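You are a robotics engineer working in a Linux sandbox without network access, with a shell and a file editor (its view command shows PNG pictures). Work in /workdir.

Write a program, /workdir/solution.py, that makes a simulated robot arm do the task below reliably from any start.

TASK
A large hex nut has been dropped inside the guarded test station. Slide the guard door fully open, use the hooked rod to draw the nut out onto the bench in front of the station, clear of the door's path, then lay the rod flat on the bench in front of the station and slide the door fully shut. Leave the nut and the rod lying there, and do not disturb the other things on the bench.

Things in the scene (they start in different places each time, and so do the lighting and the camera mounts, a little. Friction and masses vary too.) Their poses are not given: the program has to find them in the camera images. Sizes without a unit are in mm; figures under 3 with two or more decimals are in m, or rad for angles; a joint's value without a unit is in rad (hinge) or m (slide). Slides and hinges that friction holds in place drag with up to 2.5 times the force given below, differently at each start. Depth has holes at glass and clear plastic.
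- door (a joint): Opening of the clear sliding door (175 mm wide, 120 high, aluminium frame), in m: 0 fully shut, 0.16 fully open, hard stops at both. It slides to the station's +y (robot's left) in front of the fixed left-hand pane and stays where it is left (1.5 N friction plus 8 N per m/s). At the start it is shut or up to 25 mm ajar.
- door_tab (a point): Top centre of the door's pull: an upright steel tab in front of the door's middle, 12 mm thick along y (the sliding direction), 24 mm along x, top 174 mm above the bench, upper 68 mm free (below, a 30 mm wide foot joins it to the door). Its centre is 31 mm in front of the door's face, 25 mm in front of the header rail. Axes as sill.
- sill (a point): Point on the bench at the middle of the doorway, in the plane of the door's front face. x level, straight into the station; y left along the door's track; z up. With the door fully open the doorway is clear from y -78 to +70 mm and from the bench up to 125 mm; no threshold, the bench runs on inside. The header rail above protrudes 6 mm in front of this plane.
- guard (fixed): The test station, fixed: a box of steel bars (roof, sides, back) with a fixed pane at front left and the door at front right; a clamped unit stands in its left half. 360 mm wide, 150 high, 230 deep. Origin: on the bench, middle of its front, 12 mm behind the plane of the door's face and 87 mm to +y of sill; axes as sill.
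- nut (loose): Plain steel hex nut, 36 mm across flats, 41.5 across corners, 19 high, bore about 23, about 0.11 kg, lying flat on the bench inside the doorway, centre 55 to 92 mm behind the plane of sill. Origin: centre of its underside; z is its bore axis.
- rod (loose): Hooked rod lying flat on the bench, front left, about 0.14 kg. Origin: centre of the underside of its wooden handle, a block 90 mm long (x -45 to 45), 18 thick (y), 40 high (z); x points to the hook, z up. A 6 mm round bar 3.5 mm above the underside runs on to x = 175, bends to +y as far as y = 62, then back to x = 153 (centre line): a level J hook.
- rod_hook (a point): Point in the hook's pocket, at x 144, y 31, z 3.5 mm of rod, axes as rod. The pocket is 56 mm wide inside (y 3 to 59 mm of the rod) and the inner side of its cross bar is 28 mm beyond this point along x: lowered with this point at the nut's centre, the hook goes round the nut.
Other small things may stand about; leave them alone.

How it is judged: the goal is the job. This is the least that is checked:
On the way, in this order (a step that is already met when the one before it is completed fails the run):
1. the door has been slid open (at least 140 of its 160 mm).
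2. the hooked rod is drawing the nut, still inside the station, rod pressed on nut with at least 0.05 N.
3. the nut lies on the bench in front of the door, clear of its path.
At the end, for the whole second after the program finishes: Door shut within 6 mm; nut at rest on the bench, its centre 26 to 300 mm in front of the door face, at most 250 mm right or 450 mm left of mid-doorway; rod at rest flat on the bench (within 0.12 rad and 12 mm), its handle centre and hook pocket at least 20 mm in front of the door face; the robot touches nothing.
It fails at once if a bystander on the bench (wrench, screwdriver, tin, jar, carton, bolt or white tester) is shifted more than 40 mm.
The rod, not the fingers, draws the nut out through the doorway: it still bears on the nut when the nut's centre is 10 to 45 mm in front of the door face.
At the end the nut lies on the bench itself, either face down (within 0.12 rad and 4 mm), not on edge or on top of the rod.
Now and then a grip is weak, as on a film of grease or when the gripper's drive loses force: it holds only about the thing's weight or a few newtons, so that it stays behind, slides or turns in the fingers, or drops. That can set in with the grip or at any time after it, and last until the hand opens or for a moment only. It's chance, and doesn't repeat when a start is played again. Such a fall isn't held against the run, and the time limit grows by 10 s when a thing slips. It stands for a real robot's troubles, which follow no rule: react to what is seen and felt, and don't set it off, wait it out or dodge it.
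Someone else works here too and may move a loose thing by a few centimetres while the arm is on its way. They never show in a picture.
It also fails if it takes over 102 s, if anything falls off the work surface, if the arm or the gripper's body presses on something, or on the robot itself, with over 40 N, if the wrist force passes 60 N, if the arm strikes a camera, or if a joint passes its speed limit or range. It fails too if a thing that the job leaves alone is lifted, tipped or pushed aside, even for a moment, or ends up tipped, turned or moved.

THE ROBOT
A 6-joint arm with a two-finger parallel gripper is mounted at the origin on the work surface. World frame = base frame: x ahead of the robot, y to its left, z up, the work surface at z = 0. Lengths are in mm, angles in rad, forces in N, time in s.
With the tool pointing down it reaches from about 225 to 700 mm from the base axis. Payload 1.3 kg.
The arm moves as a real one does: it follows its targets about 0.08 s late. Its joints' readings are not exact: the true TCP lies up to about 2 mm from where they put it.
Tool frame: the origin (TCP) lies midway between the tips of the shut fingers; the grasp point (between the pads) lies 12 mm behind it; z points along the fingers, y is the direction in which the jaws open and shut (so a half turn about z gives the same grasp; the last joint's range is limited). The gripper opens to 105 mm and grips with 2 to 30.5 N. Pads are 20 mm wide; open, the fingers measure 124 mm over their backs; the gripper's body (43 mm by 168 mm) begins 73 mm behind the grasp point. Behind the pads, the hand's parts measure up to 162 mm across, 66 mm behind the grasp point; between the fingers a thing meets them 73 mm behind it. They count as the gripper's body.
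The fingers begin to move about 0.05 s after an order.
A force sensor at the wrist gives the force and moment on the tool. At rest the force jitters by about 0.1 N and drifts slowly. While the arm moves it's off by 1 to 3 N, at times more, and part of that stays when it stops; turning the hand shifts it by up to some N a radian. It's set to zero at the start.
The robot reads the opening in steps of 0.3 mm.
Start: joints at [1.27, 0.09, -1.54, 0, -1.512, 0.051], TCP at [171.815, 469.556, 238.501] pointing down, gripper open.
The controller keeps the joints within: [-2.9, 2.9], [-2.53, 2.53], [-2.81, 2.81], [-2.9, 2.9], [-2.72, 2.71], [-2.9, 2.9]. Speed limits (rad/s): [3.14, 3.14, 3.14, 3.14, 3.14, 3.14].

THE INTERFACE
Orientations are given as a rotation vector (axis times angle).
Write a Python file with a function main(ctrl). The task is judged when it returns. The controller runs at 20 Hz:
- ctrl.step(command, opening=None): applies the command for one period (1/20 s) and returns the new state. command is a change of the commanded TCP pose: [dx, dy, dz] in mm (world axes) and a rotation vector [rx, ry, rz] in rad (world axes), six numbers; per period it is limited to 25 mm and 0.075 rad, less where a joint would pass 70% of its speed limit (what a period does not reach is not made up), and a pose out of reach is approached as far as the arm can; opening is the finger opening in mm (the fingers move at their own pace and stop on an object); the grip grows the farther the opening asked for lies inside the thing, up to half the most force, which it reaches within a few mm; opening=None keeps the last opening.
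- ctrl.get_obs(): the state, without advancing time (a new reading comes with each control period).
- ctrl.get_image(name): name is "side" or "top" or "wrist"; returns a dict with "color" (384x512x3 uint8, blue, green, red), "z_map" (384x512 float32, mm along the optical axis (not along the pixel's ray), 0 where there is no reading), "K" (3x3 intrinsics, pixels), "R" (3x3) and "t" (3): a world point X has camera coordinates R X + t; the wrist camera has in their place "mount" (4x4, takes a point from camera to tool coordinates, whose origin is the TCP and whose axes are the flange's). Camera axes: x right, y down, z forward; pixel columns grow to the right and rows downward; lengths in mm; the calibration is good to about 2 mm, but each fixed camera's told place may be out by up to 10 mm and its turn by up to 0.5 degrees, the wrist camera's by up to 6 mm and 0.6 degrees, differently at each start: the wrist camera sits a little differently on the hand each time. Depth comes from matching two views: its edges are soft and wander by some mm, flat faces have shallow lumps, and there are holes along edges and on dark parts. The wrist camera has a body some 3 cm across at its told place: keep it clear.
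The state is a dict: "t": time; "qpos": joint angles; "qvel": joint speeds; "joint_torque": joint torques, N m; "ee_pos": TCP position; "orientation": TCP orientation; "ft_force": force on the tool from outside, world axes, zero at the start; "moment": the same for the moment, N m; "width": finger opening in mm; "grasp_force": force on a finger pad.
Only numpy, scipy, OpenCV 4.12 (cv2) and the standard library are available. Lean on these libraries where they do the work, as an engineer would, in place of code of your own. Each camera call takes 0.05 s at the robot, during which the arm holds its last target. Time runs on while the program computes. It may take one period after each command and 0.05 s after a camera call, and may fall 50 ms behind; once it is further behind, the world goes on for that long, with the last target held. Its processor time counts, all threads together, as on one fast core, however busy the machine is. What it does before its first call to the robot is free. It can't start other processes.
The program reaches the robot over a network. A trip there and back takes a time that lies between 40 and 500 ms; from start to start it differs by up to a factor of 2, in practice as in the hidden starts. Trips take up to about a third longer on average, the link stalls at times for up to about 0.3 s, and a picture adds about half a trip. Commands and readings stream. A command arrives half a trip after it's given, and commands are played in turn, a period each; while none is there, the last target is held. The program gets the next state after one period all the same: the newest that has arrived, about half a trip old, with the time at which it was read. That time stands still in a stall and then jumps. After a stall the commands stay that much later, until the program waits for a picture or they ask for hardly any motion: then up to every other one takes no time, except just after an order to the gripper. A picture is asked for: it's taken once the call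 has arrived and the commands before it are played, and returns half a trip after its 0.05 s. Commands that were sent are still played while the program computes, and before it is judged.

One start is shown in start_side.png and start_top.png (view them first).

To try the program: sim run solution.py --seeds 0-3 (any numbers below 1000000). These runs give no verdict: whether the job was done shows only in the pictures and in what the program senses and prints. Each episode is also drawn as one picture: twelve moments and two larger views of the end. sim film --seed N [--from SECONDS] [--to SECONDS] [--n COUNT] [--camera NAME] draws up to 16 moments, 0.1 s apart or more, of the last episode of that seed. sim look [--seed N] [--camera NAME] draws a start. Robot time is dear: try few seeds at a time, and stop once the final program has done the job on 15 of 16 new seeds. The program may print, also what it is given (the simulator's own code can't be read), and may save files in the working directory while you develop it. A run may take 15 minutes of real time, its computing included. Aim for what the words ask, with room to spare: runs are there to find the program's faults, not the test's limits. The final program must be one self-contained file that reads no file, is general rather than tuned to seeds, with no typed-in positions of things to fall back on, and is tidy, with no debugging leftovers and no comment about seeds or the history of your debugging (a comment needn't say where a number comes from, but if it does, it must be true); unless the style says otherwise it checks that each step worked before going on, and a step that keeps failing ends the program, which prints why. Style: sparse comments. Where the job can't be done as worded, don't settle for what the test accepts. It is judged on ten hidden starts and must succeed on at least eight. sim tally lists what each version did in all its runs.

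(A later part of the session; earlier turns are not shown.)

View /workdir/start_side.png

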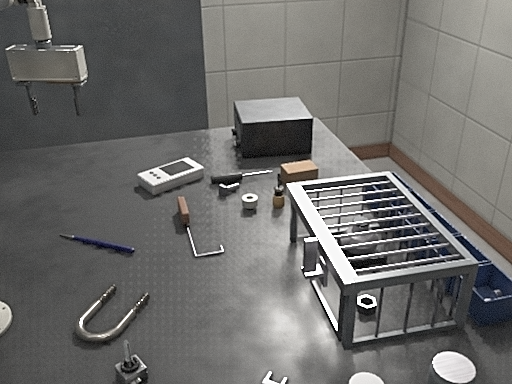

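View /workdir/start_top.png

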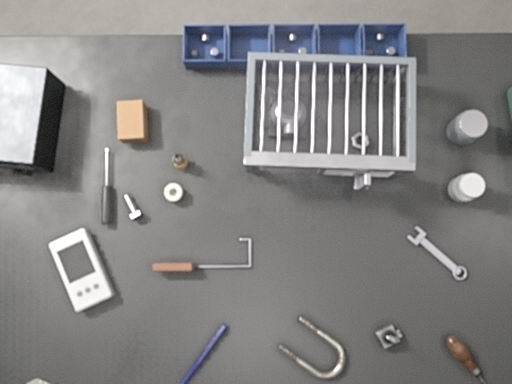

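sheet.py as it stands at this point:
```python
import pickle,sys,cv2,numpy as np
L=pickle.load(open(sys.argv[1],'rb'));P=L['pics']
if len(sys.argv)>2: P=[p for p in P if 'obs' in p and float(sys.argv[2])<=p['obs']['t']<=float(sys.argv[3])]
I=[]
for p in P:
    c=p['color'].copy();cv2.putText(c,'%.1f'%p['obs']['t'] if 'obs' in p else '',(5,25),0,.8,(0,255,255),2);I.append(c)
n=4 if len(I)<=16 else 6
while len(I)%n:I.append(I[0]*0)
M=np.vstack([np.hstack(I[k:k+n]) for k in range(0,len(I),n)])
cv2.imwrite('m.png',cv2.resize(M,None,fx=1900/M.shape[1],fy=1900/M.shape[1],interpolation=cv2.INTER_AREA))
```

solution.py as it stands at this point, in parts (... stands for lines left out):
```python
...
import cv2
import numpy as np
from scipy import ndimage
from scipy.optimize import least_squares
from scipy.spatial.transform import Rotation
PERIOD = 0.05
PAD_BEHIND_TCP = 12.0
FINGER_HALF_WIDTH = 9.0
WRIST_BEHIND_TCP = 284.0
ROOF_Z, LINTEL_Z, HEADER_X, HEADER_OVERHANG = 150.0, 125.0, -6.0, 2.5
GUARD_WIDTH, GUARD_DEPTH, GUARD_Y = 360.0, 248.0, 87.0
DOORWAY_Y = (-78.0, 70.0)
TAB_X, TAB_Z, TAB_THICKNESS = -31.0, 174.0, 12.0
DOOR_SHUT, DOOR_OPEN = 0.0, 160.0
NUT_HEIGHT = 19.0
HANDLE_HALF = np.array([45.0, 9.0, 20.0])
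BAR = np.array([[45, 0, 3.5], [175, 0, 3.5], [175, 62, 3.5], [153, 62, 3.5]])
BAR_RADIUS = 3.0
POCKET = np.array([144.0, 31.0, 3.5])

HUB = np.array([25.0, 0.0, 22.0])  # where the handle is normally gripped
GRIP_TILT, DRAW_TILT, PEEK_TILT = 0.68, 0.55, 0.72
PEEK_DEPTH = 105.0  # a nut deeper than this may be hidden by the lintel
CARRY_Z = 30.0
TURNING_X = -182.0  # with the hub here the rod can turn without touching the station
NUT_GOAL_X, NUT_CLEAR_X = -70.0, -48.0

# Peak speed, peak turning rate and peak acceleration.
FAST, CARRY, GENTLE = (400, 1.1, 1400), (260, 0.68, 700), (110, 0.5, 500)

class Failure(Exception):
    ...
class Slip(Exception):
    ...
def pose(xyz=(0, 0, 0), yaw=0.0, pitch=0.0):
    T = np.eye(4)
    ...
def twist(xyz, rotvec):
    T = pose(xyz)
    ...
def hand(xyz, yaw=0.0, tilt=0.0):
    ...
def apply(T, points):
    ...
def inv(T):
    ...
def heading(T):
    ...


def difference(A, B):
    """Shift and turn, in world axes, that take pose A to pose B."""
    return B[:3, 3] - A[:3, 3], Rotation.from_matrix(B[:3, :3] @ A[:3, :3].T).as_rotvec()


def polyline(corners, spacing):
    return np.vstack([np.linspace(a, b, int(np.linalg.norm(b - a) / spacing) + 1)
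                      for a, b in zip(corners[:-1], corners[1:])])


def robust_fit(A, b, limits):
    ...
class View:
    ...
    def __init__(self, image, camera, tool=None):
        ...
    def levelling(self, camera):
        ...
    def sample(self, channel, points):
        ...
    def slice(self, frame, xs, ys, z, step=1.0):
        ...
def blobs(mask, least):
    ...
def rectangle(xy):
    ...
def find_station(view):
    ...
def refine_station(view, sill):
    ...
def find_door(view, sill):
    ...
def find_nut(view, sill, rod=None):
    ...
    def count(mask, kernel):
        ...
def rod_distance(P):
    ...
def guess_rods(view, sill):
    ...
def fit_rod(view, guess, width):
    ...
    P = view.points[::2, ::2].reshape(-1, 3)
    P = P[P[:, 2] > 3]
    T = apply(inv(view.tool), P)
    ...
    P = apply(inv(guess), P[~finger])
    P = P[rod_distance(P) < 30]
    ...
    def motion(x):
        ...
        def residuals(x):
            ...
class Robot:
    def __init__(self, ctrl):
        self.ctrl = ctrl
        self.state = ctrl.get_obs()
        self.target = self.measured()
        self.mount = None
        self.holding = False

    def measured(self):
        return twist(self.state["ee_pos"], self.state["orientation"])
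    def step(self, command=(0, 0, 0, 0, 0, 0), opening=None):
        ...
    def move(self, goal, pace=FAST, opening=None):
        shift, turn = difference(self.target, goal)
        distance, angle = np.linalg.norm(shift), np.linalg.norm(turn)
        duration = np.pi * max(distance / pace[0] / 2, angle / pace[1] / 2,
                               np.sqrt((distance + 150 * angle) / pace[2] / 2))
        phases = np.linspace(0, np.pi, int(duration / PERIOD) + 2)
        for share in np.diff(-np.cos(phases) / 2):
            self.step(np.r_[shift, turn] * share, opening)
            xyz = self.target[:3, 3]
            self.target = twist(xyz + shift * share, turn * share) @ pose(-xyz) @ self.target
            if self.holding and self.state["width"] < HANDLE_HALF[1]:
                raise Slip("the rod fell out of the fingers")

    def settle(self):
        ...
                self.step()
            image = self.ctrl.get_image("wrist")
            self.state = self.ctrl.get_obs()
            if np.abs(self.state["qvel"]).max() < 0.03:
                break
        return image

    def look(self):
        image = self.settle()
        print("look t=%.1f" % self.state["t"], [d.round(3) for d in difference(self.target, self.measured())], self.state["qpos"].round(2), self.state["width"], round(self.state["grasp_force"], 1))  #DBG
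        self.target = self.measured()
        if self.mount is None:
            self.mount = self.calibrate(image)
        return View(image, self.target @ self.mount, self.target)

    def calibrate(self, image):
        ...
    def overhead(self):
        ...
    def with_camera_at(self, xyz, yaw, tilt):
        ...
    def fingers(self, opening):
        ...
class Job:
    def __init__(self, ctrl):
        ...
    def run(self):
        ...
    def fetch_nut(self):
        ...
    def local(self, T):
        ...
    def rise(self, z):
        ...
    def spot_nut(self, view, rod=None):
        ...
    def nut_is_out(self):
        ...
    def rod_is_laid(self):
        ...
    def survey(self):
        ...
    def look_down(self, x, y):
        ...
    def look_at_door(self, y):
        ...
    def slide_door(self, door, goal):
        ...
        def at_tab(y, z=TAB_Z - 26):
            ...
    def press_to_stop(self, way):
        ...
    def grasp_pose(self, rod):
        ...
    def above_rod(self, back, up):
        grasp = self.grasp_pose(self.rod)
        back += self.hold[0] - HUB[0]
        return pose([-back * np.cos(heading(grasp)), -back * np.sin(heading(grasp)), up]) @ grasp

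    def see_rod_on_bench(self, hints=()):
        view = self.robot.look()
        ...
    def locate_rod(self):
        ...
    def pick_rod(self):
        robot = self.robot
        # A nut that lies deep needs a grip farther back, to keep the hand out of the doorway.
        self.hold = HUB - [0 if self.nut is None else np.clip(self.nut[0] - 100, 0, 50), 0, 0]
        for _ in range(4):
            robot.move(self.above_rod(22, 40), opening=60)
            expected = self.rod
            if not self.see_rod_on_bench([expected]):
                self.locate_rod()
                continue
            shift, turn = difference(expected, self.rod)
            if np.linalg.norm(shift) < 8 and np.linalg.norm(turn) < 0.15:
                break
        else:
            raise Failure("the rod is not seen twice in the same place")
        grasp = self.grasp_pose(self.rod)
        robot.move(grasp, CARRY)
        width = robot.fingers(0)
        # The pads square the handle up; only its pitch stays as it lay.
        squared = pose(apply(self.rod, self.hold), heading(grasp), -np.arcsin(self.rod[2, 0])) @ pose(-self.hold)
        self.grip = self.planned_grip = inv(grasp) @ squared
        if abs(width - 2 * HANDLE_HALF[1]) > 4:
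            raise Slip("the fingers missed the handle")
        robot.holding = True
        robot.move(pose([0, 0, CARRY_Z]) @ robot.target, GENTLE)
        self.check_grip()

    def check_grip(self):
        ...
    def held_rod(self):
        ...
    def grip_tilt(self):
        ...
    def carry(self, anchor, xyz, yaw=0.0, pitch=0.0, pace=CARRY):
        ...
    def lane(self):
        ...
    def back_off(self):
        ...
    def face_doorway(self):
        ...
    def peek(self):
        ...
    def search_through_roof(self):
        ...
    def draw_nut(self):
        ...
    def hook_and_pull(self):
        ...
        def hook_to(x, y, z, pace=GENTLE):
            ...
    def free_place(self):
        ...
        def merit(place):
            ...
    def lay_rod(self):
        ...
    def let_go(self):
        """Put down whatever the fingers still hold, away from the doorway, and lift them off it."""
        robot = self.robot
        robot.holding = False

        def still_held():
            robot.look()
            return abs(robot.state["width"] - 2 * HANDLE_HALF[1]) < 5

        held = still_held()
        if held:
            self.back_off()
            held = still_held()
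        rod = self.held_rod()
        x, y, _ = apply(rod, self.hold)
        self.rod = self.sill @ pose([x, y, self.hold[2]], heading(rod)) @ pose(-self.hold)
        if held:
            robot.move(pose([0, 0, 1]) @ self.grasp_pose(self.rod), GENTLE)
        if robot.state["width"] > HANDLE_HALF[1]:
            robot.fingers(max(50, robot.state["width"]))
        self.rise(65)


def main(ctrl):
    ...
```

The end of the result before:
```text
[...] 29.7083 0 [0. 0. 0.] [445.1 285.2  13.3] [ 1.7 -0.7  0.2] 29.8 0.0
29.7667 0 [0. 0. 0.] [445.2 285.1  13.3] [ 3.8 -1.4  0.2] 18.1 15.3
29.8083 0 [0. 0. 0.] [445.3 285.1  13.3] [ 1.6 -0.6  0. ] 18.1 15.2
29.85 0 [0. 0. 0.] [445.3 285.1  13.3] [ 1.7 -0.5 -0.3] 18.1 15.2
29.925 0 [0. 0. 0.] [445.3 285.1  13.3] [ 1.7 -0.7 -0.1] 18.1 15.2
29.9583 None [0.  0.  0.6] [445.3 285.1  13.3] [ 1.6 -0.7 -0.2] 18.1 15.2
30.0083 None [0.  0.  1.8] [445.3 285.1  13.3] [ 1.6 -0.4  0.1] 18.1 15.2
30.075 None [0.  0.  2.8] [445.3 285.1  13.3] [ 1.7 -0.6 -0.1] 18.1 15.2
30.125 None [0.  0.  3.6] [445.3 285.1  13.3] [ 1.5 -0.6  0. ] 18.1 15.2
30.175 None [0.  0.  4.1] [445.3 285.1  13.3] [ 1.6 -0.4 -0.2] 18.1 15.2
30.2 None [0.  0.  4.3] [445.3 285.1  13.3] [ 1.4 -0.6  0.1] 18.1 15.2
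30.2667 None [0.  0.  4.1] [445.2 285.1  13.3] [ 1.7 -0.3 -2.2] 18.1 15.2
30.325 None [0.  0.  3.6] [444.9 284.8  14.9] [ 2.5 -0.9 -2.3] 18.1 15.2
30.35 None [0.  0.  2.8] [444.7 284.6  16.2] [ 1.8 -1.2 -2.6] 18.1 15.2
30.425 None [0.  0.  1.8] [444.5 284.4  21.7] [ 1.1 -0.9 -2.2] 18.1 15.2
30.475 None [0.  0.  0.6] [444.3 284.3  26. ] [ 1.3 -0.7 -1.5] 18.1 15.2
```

```bash
cd /workdir; python3 - <<'E'
s=open('solution.py').read()
def rep(a,b,n=1):
    global s
    assert s.count(a)>=1,a
    s=s.replace(a,b)
rep("""            if self.holding and self.state["width"] < HANDLE_HALF[1]:
                raise Slip("the rod fell out of the fingers")
""","""            self.weak = self.weak + 1 if self.holding and self.state["grasp_force"] < LEAST_GRIP else 0
            if self.weak >= 3:
                raise Slip("the fingers have lost their hold")
""")
rep("        self.holding = False\n\n    def measured","        self.holding = False\n        self.weak = 0  # periods in a row with too little grip\n\n    def measured")
rep("CARRY_Z = 30.0","LEAST_GRIP = 10.0\nCARRY_Z = 30.0")
open('solution.py','w').write(s)
E
cat > inj.py <<'E'

_main0=main
def main(ctrl):
    meth,delay,opening,dur,blind=SCEN
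    st={'n':None,'done':False,'op':None}
    orig=getattr(Job,meth)
    def wrapped(self,*a):
        if st['n'] is None:
            st['n']=0
            if opening is None: self.nut=self.nut+np.array(dur)
        return orig(self,*a)
    setattr(Job,meth,wrapped)
    class P:
        def fix(s,o):
            if blind and o['width']>10 and o['width']<25: o=dict(o,grasp_force=15.)
            return o
        def get_obs(s): return s.fix(ctrl.get_obs())
        def get_image(s,n): return ctrl.get_image(n)
        def step(s,c,o=None):
            if st['n'] is not None and not st['done'] and opening is not None:
                st['n']+=1
                if o is not None and o>30: st['done']=True
                elif st['n']==delay: o=opening;print('INJECT',ctrl.get_obs()['t'])
                elif st['n']==delay+dur: o=0;st['done']=True
            return s.fix(ctrl.step(c,o))
    _main0(P())
E
mk(){ (cat solution.py tail.py; echo "SCEN=$2"; cat inj.py) > t_$1.py; }
mk a "('face_doorway',35,26,6,False)"
mk b "('hook_and_pull',12,26,6,False)"
mk c "('peek',5,18.0,999,True)"
mk d "('hook_and_pull',0,None,[-25,0],False)"
sim run t_a.py --seeds 7 > oa.txt; sim run t_b.py --seeds 6 > ob.txt; sim run t_c.py --seeds 9 > oc.txt; sim run t_d.py --seeds 11 > od.txt
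grep -hE '^seed|peaks|Gripping|Stopped|Done|INJ|pkl|Error|    rod|nut.*0\.[2-9]|place' o[a-d].txt
```

```text
seed 7: ran (53.17 s, 1.09 s of it while the program computed)
  peaks (forces smoothed over 0.04 s; joint_speed as a share of its limit): {'wrist_N': 20.17, 'joint_speed': 0.62}
    nut [64. 14.] 0.6
    nut [67. 16.] 0.91
    rod [-1.933e+02  2.986e+02 -2.000e-01] [-1.618e+00 -1.000e-03 -2.000e-03]
    rod [-1.932e+02  2.981e+02 -1.000e-01] [-1.618  0.     0.002]
    INJECT 19.3167
    Gripping again: the fingers have lost their hold.
    rod [-2.107e+02  1.715e+02 -2.000e-01] [-0.885 -0.001 -0.   ]
    rod [-2.097e+02  1.702e+02 -2.000e-01] [-0.879 -0.001 -0.001]
    nut [64. 15.] 0.96
    nut [-70.  10.] 0.94
    place [-200.  200.]
    rod [-197.6  199.6   -0.2] [-1.574  0.     0.003]
    nut [-66.  13.] 0.96
    nut [-66.  10.] 0.8
    nut [-68.   8.] 0.48
    Done: the nut is out, the rod lies on the bench and the door is shut.
    d/r_92611.pkl
seed 7 drawn, picture: /workdir/pics/film_15_7.png
seed 6: ran (57.88 s, 1.12 s of it while the program computed)
  peaks (forces smoothed over 0.04 s; joint_speed as a share of its limit): {'wrist_N': 18.19, 'joint_speed': 0.69}
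    nut [89.  3.] 0.6
    nut [91.  5.] 0.59
    rod [-1.889e+02  3.597e+02 -2.000e-01] [-1.372e+00 -1.000e-03 -1.000e-03]
    rod [-1.893e+02  3.594e+02 -1.000e-01] [-1.367  0.     0.   ]
    nut [88.  2.] 0.7
    INJECT 23.4833
    Gripping again: the fingers have lost their hold.
    rod [-57.3  -9.9  -0.1] [-0.18  -0.001 -0.   ]
    rod [-56.2  -9.7  -0.1] [-0.175 -0.    -0.   ]
    nut [89.  2.] 0.96
    nut [-70.   0.] 0.95
    place [-190.  210.]
    rod [-1.891e+02  2.095e+02 -1.000e-01] [-1.569e+00  1.000e-03  1.000e-03]
    nut [-67.   3.] 0.52
    nut [-67.   0.] 0.77
    nut [-68.  -1.] 0.51
    Done: the nut is out, the rod lies on the bench and the door is shut.
    d/r_68357.pkl
seed 6 drawn, picture: /workdir/pics/film_16_6.png
seed 9: ran (34.13 s, 0.38 s of it while the program computed)
  peaks (forces smoothed over 0.04 s; joint_speed as a share of its limit): {'wrist_N': 51.94, 'joint_speed': 0.69}; upsets: ['rod was moved 22 mm at 13.2 s']
    nut [79. 16.] 0.56
    nut [80. 18.] 0.84
    rod [-2.291e+02  4.022e+02 -2.000e-01] [-1.853 -0.    -0.002]
    rod [-2.288e+02  4.011e+02 -2.000e-01] [-1.856 -0.     0.002]
    INJECT 22.85
    Gripping again: the rod is not seen where it was held.
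    Stopped: the rod is not found lying on its underside.
    d/r_99958.pkl
seed 9 drawn, picture: /workdir/pics/film_17_9.png
seed 11: ran (57.49 s, 1.26 s of it while the program computed)
  peaks (forces smoothed over 0.04 s; joint_speed as a share of its limit): {'wrist_N': 14.91, 'joint_speed': 0.58}
    nut [59. 17.] 0.55
    nut [60. 19.] 0.9
    rod [-1.830e+02  3.578e+02 -2.000e-01] [-1.456 -0.     0.003]
    rod [-1.833e+02  3.575e+02 -1.000e-01] [-1.453e+00 -1.000e-03 -2.000e-03]
    nut [58. 17.] 0.93
    Gripping again: the rod has moved in the fingers.
    rod [-2.144e+02 -2.050e+01 -2.000e-01] [ 0.002 -0.001 -0.001]
    rod [-2.136e+02 -2.030e+01 -1.000e-01] [ 0.008 -0.001 -0.001]
    nut [58. 17.] 0.93
    nut [-70.   9.] 0.94
    place [-200.  200.]
    rod [-199.8  199.8   -0.2] [-1.566e+00 -1.000e-03  2.000e-03]
    nut [-68.  11.] 0.97
    nut [-68.   9.] 0.92
    nut [-68.   8.] 0.48
    Done: the nut is out, the rod lies on the bench and the door is shut.
    d/r_113110.pkl
seed 11 drawn, picture: /workdir/pics/film_18_11.png
```

```bash
cd /workdir; sed -n '/INJECT/,$p' oc.txt; python3 sheet.py d/r_99958.pkl 21 40; sim film --seed 9 --from 22.5 --to 30 --n 16; python3 - <<'E'
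import pickle,numpy as np
L=pickle.load(open('d/r_99958.pkl','rb'))
for c,op,o in L['log'][::2]:
    if 22.7<o['t']<30: print(o['t'],op,c[:3].round(1),o['ee_pos'].round(1),o['ft_force'].round(1),round(o['width'],1),round(o['grasp_force'],1))
E
```

View /workdir/m.png

```text
    INJECT 22.85
    look t=24.0 [array([ 1.071, -0.352,  0.095]), array([ 0.001,  0.   , -0.001])] [-0.3   0.18 -1.99  0.72 -0.38 -0.97] 18.06 15.0
    Gripping again: the rod is not seen where it was held.
    look t=24.4 [array([0.058, 0.151, 0.007]), array([-0., -0.,  0.])] [-0.3   0.18 -1.99  0.72 -0.38 -0.97] 18.06 15.0
    look t=26.4 [array([-0.331,  0.069, -0.016]), array([-0.,  0., -0.])] [-0.43 -0.11 -2.28  0.82 -0.45 -1.16] 18.06 15.0
    look t=28.9 [array([0.731, 0.323, 0.794]), array([-0.   , -0.001,  0.001])] [-0.43 -0.33 -2.3   0.4  -0.72 -0.75] 80.066 0.0
    guesses []
    look t=29.9 [array([-1.546,  0.083, -2.466]), array([ 0.001,  0.004, -0.   ])] [-0.46 -0.5  -2.24  0.34 -0.95 -0.67] 80.066 0.0
    guesses []
    guesses []
    Stopped: the rod is not found lying on its underside.
    END t 32.7833
    d/r_99958.pkl
seed 9 drawn, picture: /workdir/pics/film_17_9.png
1 run
picture: /workdir/pics/part_0_9.png
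22.7083 None [0.7 0.  0. ] [ 487.7 -132.5   48. ] [-1.4 -1.4 -1.9] 18.1 15.0
22.7917 None [3.6 0.  0. ] [ 487.8 -132.6   48. ] [-1.5 -1.1 -1.6] 18.1 15.0
22.9 None [6.  0.1 0.1] [ 489.4 -132.8   47.8] [-2.  -0.5 -1.7] 18.1 15.0
23.0083 None [7.8 0.1 0.1] [ 496.1 -133.4   48. ] [-1.6 -0.8 -1.6] 18.1 15.0
23.1083 None [8.8 0.1 0.1] [ 508.2 -133.3   48.4] [-2.4 -2.3 -0.6] 18.1 15.0
23.2 None [8.8 0.1 0.1] [ 522.5 -133.2   48.8] [-2.5 -2.8 -2.8] 18.1 15.0
23.3 None [7.8 0.1 0.1] [ 540.1 -133.2   49.5] [-1.4 -1.6 -0.8] 18.1 15.0
23.4 None [6.  0.1 0.1] [ 558.1 -133.1   50.2] [-1.3 -1.4 -0.2] 18.1 15.0
23.5 None [3.6 0.  0. ] [ 574.  -132.9   50.2] [-0.9 -1.   0.7] 18.1 15.0
23.5917 None [0.7 0.  0. ] [ 585.6 -132.8   50.2] [-1.4 -0.5  0.8] 18.1 15.0
23.7083 None [0. 0. 0.] [ 594.4 -132.4   49.7] [-1.  -1.1  0. ] 18.1 15.0
23.8 None [0. 0. 0.] [ 596.  -131.9   49.2] [-1.2 -1.  -0.4] 18.1 15.0
24.1083 None [0. 0. 0.] [ 596.2 -131.5   49.2] [-1.5 -1.2 -0.1] 18.1 15.0
24.2167 None [0. 0. 0.] [ 596.2 -131.4   49.2] [-1.4 -1.2 -0.2] 18.1 15.0
24.5167 None [-0.3 -0.   0. ] [ 596.2 -131.3   49.2] [-1.4 -1.2  0. ] 18.1 15.0
24.6167 None [-1.3 -0.1  0. ] [ 596.2 -131.4   49.2] [-1.6 -1.4 -0.2] 18.1 15.0
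24.7083 None [-2.4 -0.2  0. ] [ 596.1 -131.2   49.1] [-1.2 -1.   0.1] 18.1 15.0
24.825 None [-3.3 -0.2  0. ] [ 593.2 -130.2   47.6] [-1.2 -0.5 -0.8] 18.1 15.0
24.9 None [-4.1 -0.3  0. ] [ 589.8 -130.4   47.6] [-1.1 -0.8 -0.4] 18.1 15.0
25.0167 None [-4.7 -0.3  0. ] [ 582.3 -131.2   48.2] [-1.4 -0.8  0.1] 18.1 15.0
25.1167 None [-5.1 -0.4  0. ] [ 574.1 -132.3   48.6] [-1.7 -0.3  0.4] 18.1 15.0
25.2167 None [-5.3 -0.4  0. ] [ 564.7 -133.2   48.8] [-1.  -0.4 -0.8] 18.1 15.0
25.325 None [-5.3 -0.4  0. ] [ 553.5 -134.2   48.9] [-1.8 -1.3 -0.4] 18.1 15.0
25.4167 None [-5.1 -0.4  0. ] [ 543.7 -135.    49. ] [-1.9 -1.1  0.6] 18.1 15.0
25.5167 None [-4.7 -0.3  0. ] [ 533.  -135.8   49. ] [-1.1 -1.2  0.3] 18.1 15.0
25.6167 None [-4.1 -0.3  0. ] [ 522.8 -136.6   49.1] [-1.3 -1.6  1. ] 18.1 15.0
25.7167 None [-3.3 -0.2  0. ] [ 513.3 -137.3   49.1] [-0.7 -1.9 -0.6] 18.1 15.0
25.8167 None [-2.4 -0.2  0. ] [ 505.1 -137.9   49.1] [-1.9 -1.2 -0.5] 18.1 15.0
25.9167 None [-1.3 -0.1  0. ] [ 498.4 -138.4   49.2] [-1.5 -0.8 -0.5] 18.1 15.0
26.0167 None [-0.3 -0.   0. ] [ 493.5 -138.8   49.2] [-1.4 -1.1  0. ] 18.1 15.0
26.125 None [0. 0. 0.] [ 490.5 -139.    49.2] [-1.  -1.2 -0.2] 18.1 15.0
26.2167 None [0. 0. 0.] [ 489.7 -139.    49.2] [-1.3 -1.   0.1] 18.1 15.0
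26.5167 None [-0.1 -0.  -1. ] [ 489.7 -139.    49.2] [-1.4 -1.   0.1] 18.1 15.0
26.6167 None [-0.2 -0.  -2.3] [ 489.7 -139.1   49.2] [-1.1 -0.5 -0.3] 18.1 15.0
26.7333 None [-0.3 -0.1 -3.1] [ 488.  -139.8   46.9] [-1.9 -1.1 -1.1] 18.1 15.0
26.825 None [-0.3 -0.1 -3.6] [ 489.6 -140.8   46. ] [-4.5 -0.6 10.1] 18.1 15.0
26.925 None [-0.3 -0.1 -3.4] [ 493.1 -142.8   45.5] [-7.   0.1 20.7] 18.1 15.0
27.025 None [-0.3 -0.1 -2.8] [ 497.4 -145.1   45.1] [-10.    0.3  30.6] 18.1 15.0
27.125 None [-0.2 -0.  -1.7] [ 501.7 -147.3   44.7] [-12.2  -0.3  39.7] 18.1 15.0
27.225 None [-0.  -0.  -0.3] [ 505.4 -149.1   44.5] [-14.2   1.   46.9] 18.1 15.0
27.325 50 [0. 0. 0.] [ 507.7 -150.3   44.4] [-15.    0.4  50.3] 18.1 15.0
27.4167 50 [0. 0. 0.] [ 508.3 -151.1   44.4] [-12.6  -7.4  46.6] 20.5 15.0
27.525 50 [0. 0. 0.] [ 509.  -151.8   44.7] [-11.1  -7.   46.1] 40.6 22.7
27.6167 None [0.  0.  1.6] [ 508.6 -151.4   44.5] [-13.7  -3.   48.8] 48.8 24.0
27.7083 None [0.  0.  6.9] [ 508.5 -151.2   44.4] [-14.   -1.7  48.6] 49.7 24.1
27.8333 None [0.  0.  9.1] [ 507.1 -149.2   44.1] [ 4.7  3.1 28.4] 50.0 13.9
27.9083 None [0.  0.  6.9] [ 497.4 -144.7   39.8] [-2.8 -1.  -1.8] 50.0 0.0
28.025 None [0.  0.  1.6] [ 485.4 -140.4   43.5] [-1.5 -1.  -0.9] 50.0 0.0
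28.1333 80 [-3.9 -0.3  2.3] [ 484.  -140.    56.9] [-2.  -2.1  0.3] 50.0 0.0
28.225 80 [-7.6 -0.6  4.4] [ 484.3 -140.    63. ] [-1.4 -1.1 -0.3] 52.7 0.0
28.3333 80 [-8.5 -0.7  4.9] [ 479.5 -139.7   69.7] [-0.2 -0.8 -0.8] 72.5 0.0
28.425 80 [-6.1 -0.5  3.5] [ 466.5 -140.3   77.2] [-1.2 -0.9 -0.2] 78.9 0.0
28.525 80 [-1.3 -0.1  0.8] [ 450.1 -141.6   87. ] [-1.3 -1.7 -0.6] 79.8 0.0
28.625 None [0. 0. 0.] [ 437.8 -143.    95.2] [-1.9 -1.9 -0.3] 80.1 0.0
28.725 None [0. 0. 0.] [ 433.4 -143.7   98.4] [-1.4 -1.2  0. ] 80.1 0.0
29.0417 80 [-1.  -0.1  4.2] [ 431.9 -143.8   97.2] [-1.4 -1.1 -0.3] 80.1 0.0
29.1333 80 [-2.1 -0.2  8.7] [ 431.1 -143.7   96.9] [-0.8 -1.3 -0.5] 80.1 0.0
29.2333 80 [-2.7 -0.2 10.9] [ 427.3 -143.   101.7] [-1.1 -1.4 -0.4] 80.1 0.0
29.3167 80 [-2.5 -0.2 10.2] [ 422.7 -142.7  112.9] [-1.9 -2.1 -2.1] 80.1 0.0
29.4333 80 [-1.6 -0.1  6.7] [ 417.4 -143.6  137.9] [-1.3 -1.7 -0.5] 80.1 0.0
29.5333 80 [-0.4 -0.   1.4] [ 413.4 -144.5  159.1] [-2.  -1.3  0. ] 80.1 0.0
29.6417 None [0. 0. 0.] [ 410.5 -145.2  174.4] [-1.7 -1.6  0.7] 80.1 0.0
29.7333 None [0. 0. 0.] [ 410.  -145.4  178.6] [-1.8 -0.9  0.5] 80.1 0.0
```

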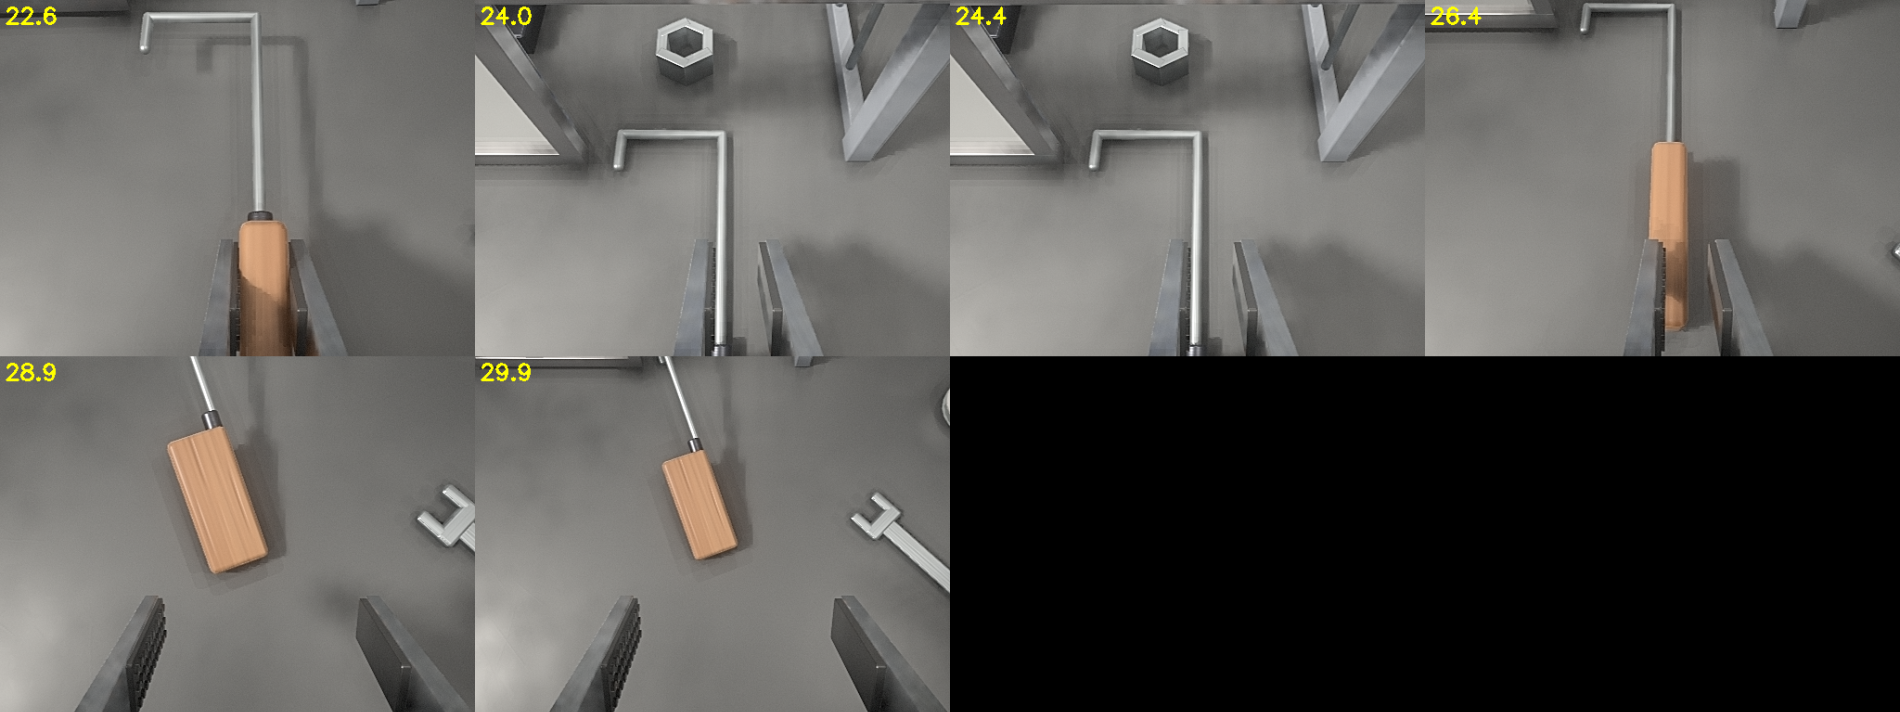

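```bash
cd /workdir; python3 - <<'E'
s=open('solution.py').read()
def rep(a,b,n=1):
    global s
    assert s.count(a)>=1,a
    s=s.replace(a,b)
rep('''    def look(self):
''','''    def lower_to(self, goal, stride):
        """Go down in strides; if the hand lands on something, take the last stride back and return False."""
        start, free = self.target, self.state["ft_force"][2]
        shift, turn = difference(start, goal)
        for share in np.linspace(0, 1, int(abs(shift[2]) / stride) + 2)[1:]:
            before = self.target
            self.move(displaced(start, shift * share, turn * share), GENTLE)
            self.settle()
            if self.state["ft_force"][2] - free > 12:
                self.move(before, GENTLE)
                return False
        return True

    def look(self):
''')
rep('''            xyz = self.target[:3, 3]
            self.target = twist(xyz + shift * share, turn * share) @ pose(-xyz) @ self.target
''','''            self.target = displaced(self.target, shift * share, turn * share)
''')
rep('''def polyline(''','''def displaced(T, shift, turn):
    return twist(T[:3, 3] + shift, turn) @ pose(-T[:3, 3]) @ T


def polyline(''')
rep("robot.move(pose([0, 0, 1]) @ self.grasp_pose(self.rod), GENTLE)","robot.lower_to(pose([0, 0, 2]) @ self.grasp_pose(self.rod), 14)")
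rep('''            if np.linalg.norm(shift) < 8 and np.linalg.norm(turn) < 0.15:
                break
        else:
            raise Failure("the rod is not seen twice in the same place")
        grasp = self.grasp_pose(self.rod)
        robot.move(grasp, CARRY)
''','''            grasp = self.grasp_pose(self.rod)
            if np.linalg.norm(shift) < 8 and np.linalg.norm(turn) < 0.15 and robot.lower_to(grasp, 28):
                break
        else:
            raise Failure("the fingers do not get down round the rod's handle")
''')
open('solution.py','w').write(s)
s=open('inj.py').read()
s=s.replace("if blind and o['width']>10 and o['width']<25:","st['f']=o['grasp_force']\n            if blind and o['grasp_force']>0.05:")
s=s.replace("elif st['n']==delay+dur:","elif st['n']==delay+dur or (blind and st['n']>delay+4 and st['f']<0.05):")
open('inj.py','w').write(s)
E
cat > clut.py <<'E'
from solution import *
import pickle,glob
I=[]
for f in sorted(glob.glob('d/r_*.pkl')):
    im=pickle.load(open(f,'rb'))['pics'][1];Cm=np.eye(4);Cm[:3,:3]=im['R'];Cm[:3,3]=im['t'];v=View(im,inv(Cm));S=find_station(v)
    xy,h=v.slice(S,(-400,20),(-200,560),0,1.);h=ndimage.gaussian_filter(np.nan_to_num(h),2)
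    m=(h>5)&(xy[...,1]>-75)&(xy[...,1]<40)&(xy[...,0]<-230)
    print(f,S[:2,3].round(),xy[m][:,0].max() if m.any() else None,h[m].max() if m.any() else None)
    c=cv2.applyColorMap(np.clip(h*8,0,255).astype(np.uint8),cv2.COLORMAP_TURBO)
    cv2.rectangle(c,(200-63,400-268),(200-12,400),(255,255,255));cv2.line(c,(200+245,200),(200+25,200),(255,255,255))
    I.append(cv2.resize(c[::-1,::-1],None,fx=.7,fy=.7))
while len(I)%3:I.append(I[0]*0)
cv2.imwrite('m.png',np.vstack([np.hstack(I[k:k+3]) for k in range(0,len(I),3)]))
E
python3 clut.py
```

View /workdir/m.png

```text
d/r_101727.pkl [ 622. -105.] -319.0 16.45442
d/r_113110.pkl [602. -83.] -288.0 17.87442
d/r_121300.pkl [ 619. -114.] -311.0 18.235474
d/r_141626.pkl [ 647. -131.] -352.0 16.597874
d/r_68357.pkl [ 630. -104.] -337.0 16.096672
d/r_75407.pkl [ 622. -122.] -294.0 34.209988
d/r_77426.pkl [608. -38.] -285.0 18.04303
d/r_79131.pkl [632. -23.] -304.0 17.823915
d/r_87334.pkl [642. -44.] -319.0 17.068695
d/r_92611.pkl [626. -31.] -309.0 17.657162
d/r_99958.pkl [ 663. -111.] -352.0 36.4813
```

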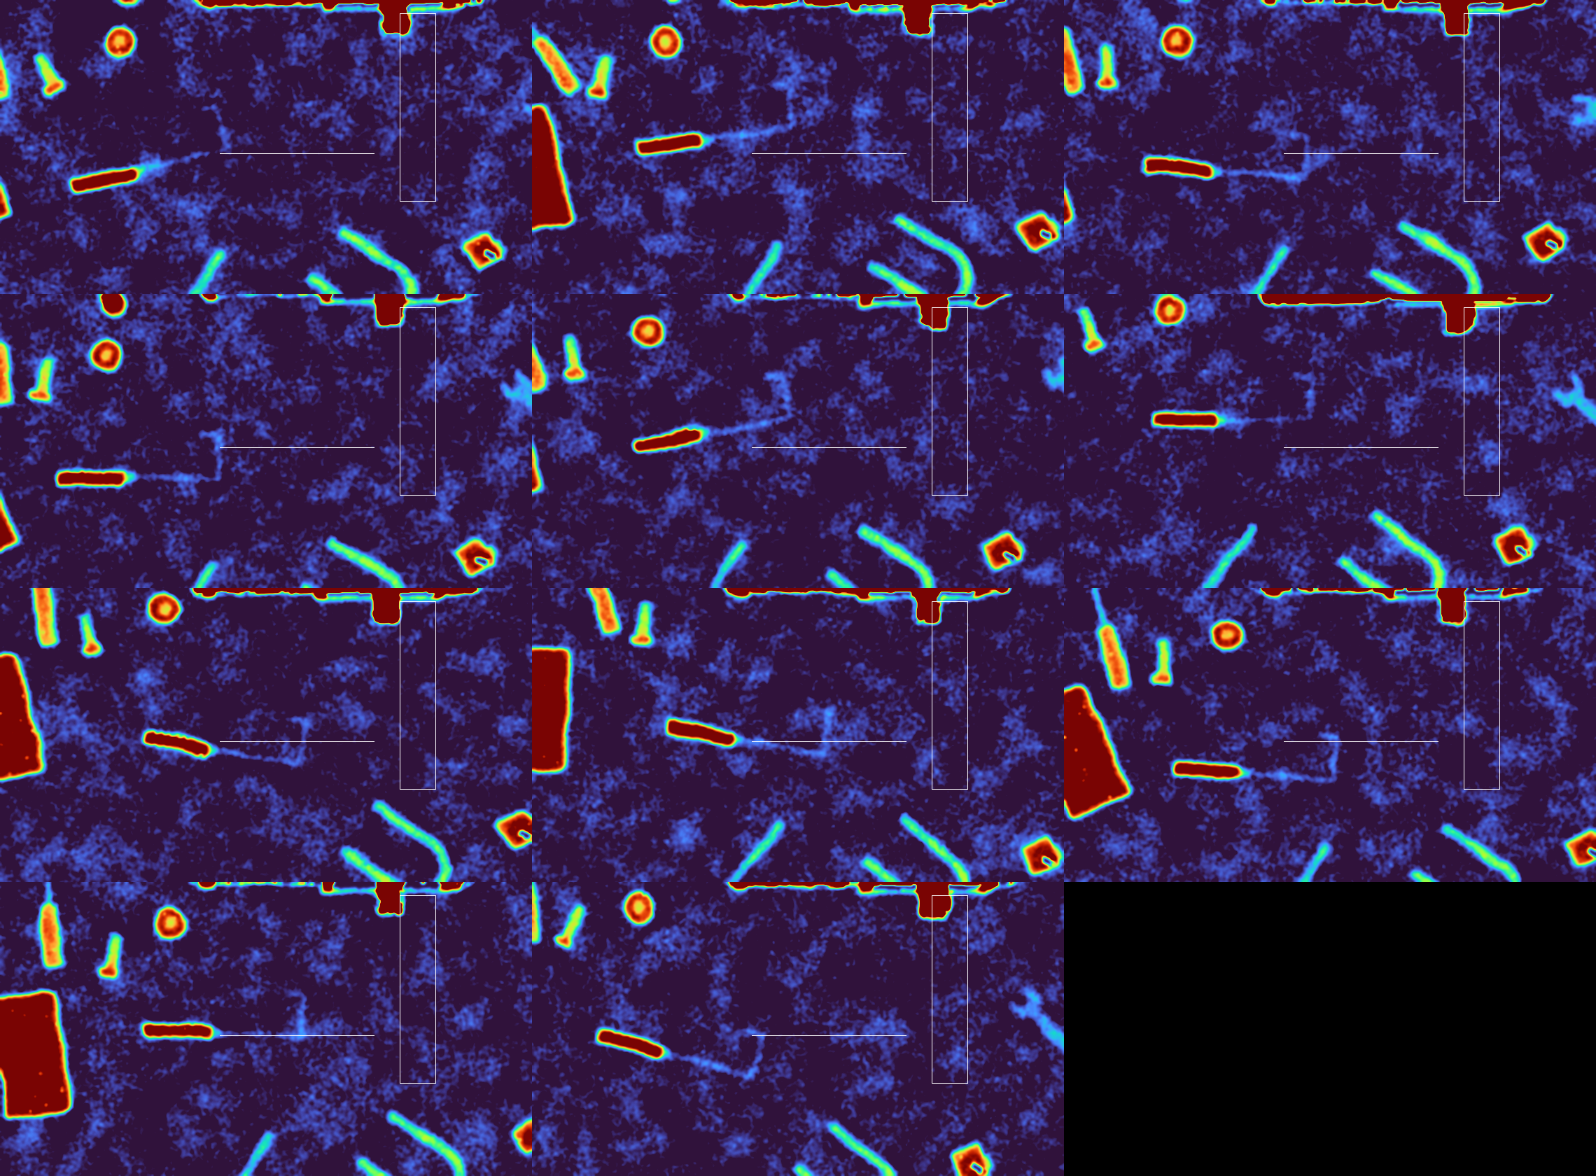

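```bash
cd /workdir; mk(){ (cat solution.py tail.py; echo "SCEN=$2"; cat inj.py) > t_$1.py; }
mk a "('peek',5,17.9,999,True)"
mk b "('hook_and_pull',50,17.9,999,True)"
mk c "('lay_rod',6,17.9,999,True)"
mk d "('face_doorway',20,17.9,999,True)"
sim run t_a.py --seeds 9 > oa.txt; sim run t_b.py --seeds 4 > ob.txt; sim run t_c.py --seeds 3 > oc.txt; sim run t_d.py --seeds 5 > od.txt
grep -hE '^seed|peaks|Gripping|Stopped|Done|INJ|pkl|Error|    rod|nut.*0\.[2-9]|place' o[a-d].txt
```

```text
seed 9: ran (48.48 s, 0.92 s of it while the program computed)
  peaks (forces smoothed over 0.04 s; joint_speed as a share of its limit): {'wrist_N': 14.37, 'joint_speed': 0.69}; upsets: ['rod was moved 22 mm at 13.2 s']
    nut [79. 16.] 0.56
    nut [80. 18.] 0.82
    rod [-2.292e+02  4.018e+02 -3.000e-01] [-1.853e+00 -1.000e-03  1.000e-03]
    rod [-2.288e+02  4.014e+02 -2.000e-01] [-1.856e+00 -1.000e-03 -2.000e-03]
    INJECT 24.1333
    nut [78. 17.] 0.92
    nut [-70.  18.] 0.93
    place [-200.  200.]
    rod [-1.993e+02  1.993e+02 -1.000e-01] [-1.569e+00 -1.000e-03 -3.000e-03]
    nut [-68.  21.] 0.98
    nut [-67.  19.] 0.53
    nut [-68.  16.] 0.49
    Done: the nut is out, the rod lies on the bench and the door is shut.
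    d/r_99958.pkl
seed 9 drawn, picture: /workdir/pics/film_19_9.png
seed 4: ran (47.62 s, 0.9 s of it while the program computed)
  peaks (forces smoothed over 0.04 s; joint_speed as a share of its limit): {'wrist_N': 17.41, 'joint_speed': 0.69}
    nut [89. 15.] 0.62
    nut [91. 17.] 0.9
    rod [-2.288e+02  4.039e+02 -2.000e-01] [-1.35e+00 -0.00e+00 -1.00e-03]
    rod [-2.296e+02  4.034e+02 -2.000e-01] [-1.347e+00 -1.000e-03  1.000e-03]
    nut [88. 15.] 0.69
    INJECT 25.9417
    nut [-70.  17.] 0.97
    place [-200.  200.]
    rod [-1.975e+02  2.003e+02 -1.000e-01] [-1.575e+00 -1.000e-03 -2.000e-03]
    nut [-66.  19.] 0.98
    nut [-67.  16.] 0.52
    nut [-69.  15.] 0.5
    Done: the nut is out, the rod lies on the bench and the door is shut.
    d/r_101727.pkl
seed 4 drawn, picture: /workdir/pics/film_20_4.png
seed 3: ran (48.06 s, 0.75 s of it while the program computed)
  peaks (forces smoothed over 0.04 s; joint_speed as a share of its limit): {'wrist_N': 15.69, 'joint_speed': 0.69}; upsets: ['rod was moved 25 mm at 1.9 s']
    nut [57. -7.] 0.84
    nut [58. -6.] 0.68
    rod [-1.658e+02  4.045e+02 -1.000e-01] [-1.581  0.002  0.005]
    rod [-165.6  404.2   -0. ] [-1.583e+00  1.000e-03  1.000e-03]
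    nut [56. -8.] 0.97
    nut [-70.  -8.] 0.97
    place [-190.  200.]
    INJECT 29.95
    rod [-1.896e+02  2.000e+02 -1.000e-01] [-1.569e+00  1.000e-03  0.000e+00]
    nut [-68.  -6.] 0.51
    nut [-68.  -8.] 0.93
    nut [-69.  -9.] 0.43
    Done: the nut is out, the rod lies on the bench and the door is shut.
    d/r_75407.pkl
seed 3 drawn, picture: /workdir/pics/film_21_3.png
seed 5: ran (48.38 s, 0.73 s of it while the program computed)
  peaks (forces smoothed over 0.04 s; joint_speed as a share of its limit): {'wrist_N': 14.4, 'joint_speed': 0.59}
    nut [ 55. -10.] 0.8
    nut [55. -8.] 0.65
    rod [-2.421e+02  3.483e+02 -2.000e-01] [-1.654  0.    -0.002]
    rod [-2.421e+02  3.480e+02 -1.000e-01] [-1.653 -0.     0.   ]
    INJECT 19.9
    nut [ 54. -10.] 0.95
    nut [-70.  -9.] 0.94
    place [-190.  200.]
    rod [-190.   199.8   -0.2] [-1.57  0.    0.  ]
    nut [-69.  -6.] 0.42
    nut [-68.  -7.] 0.81
    nut [-69.  -8.] 0.43
    Done: the nut is out, the rod lies on the bench and the door is shut.
    d/r_87334.pkl
seed 5 drawn, picture: /workdir/pics/film_22_5.png
```

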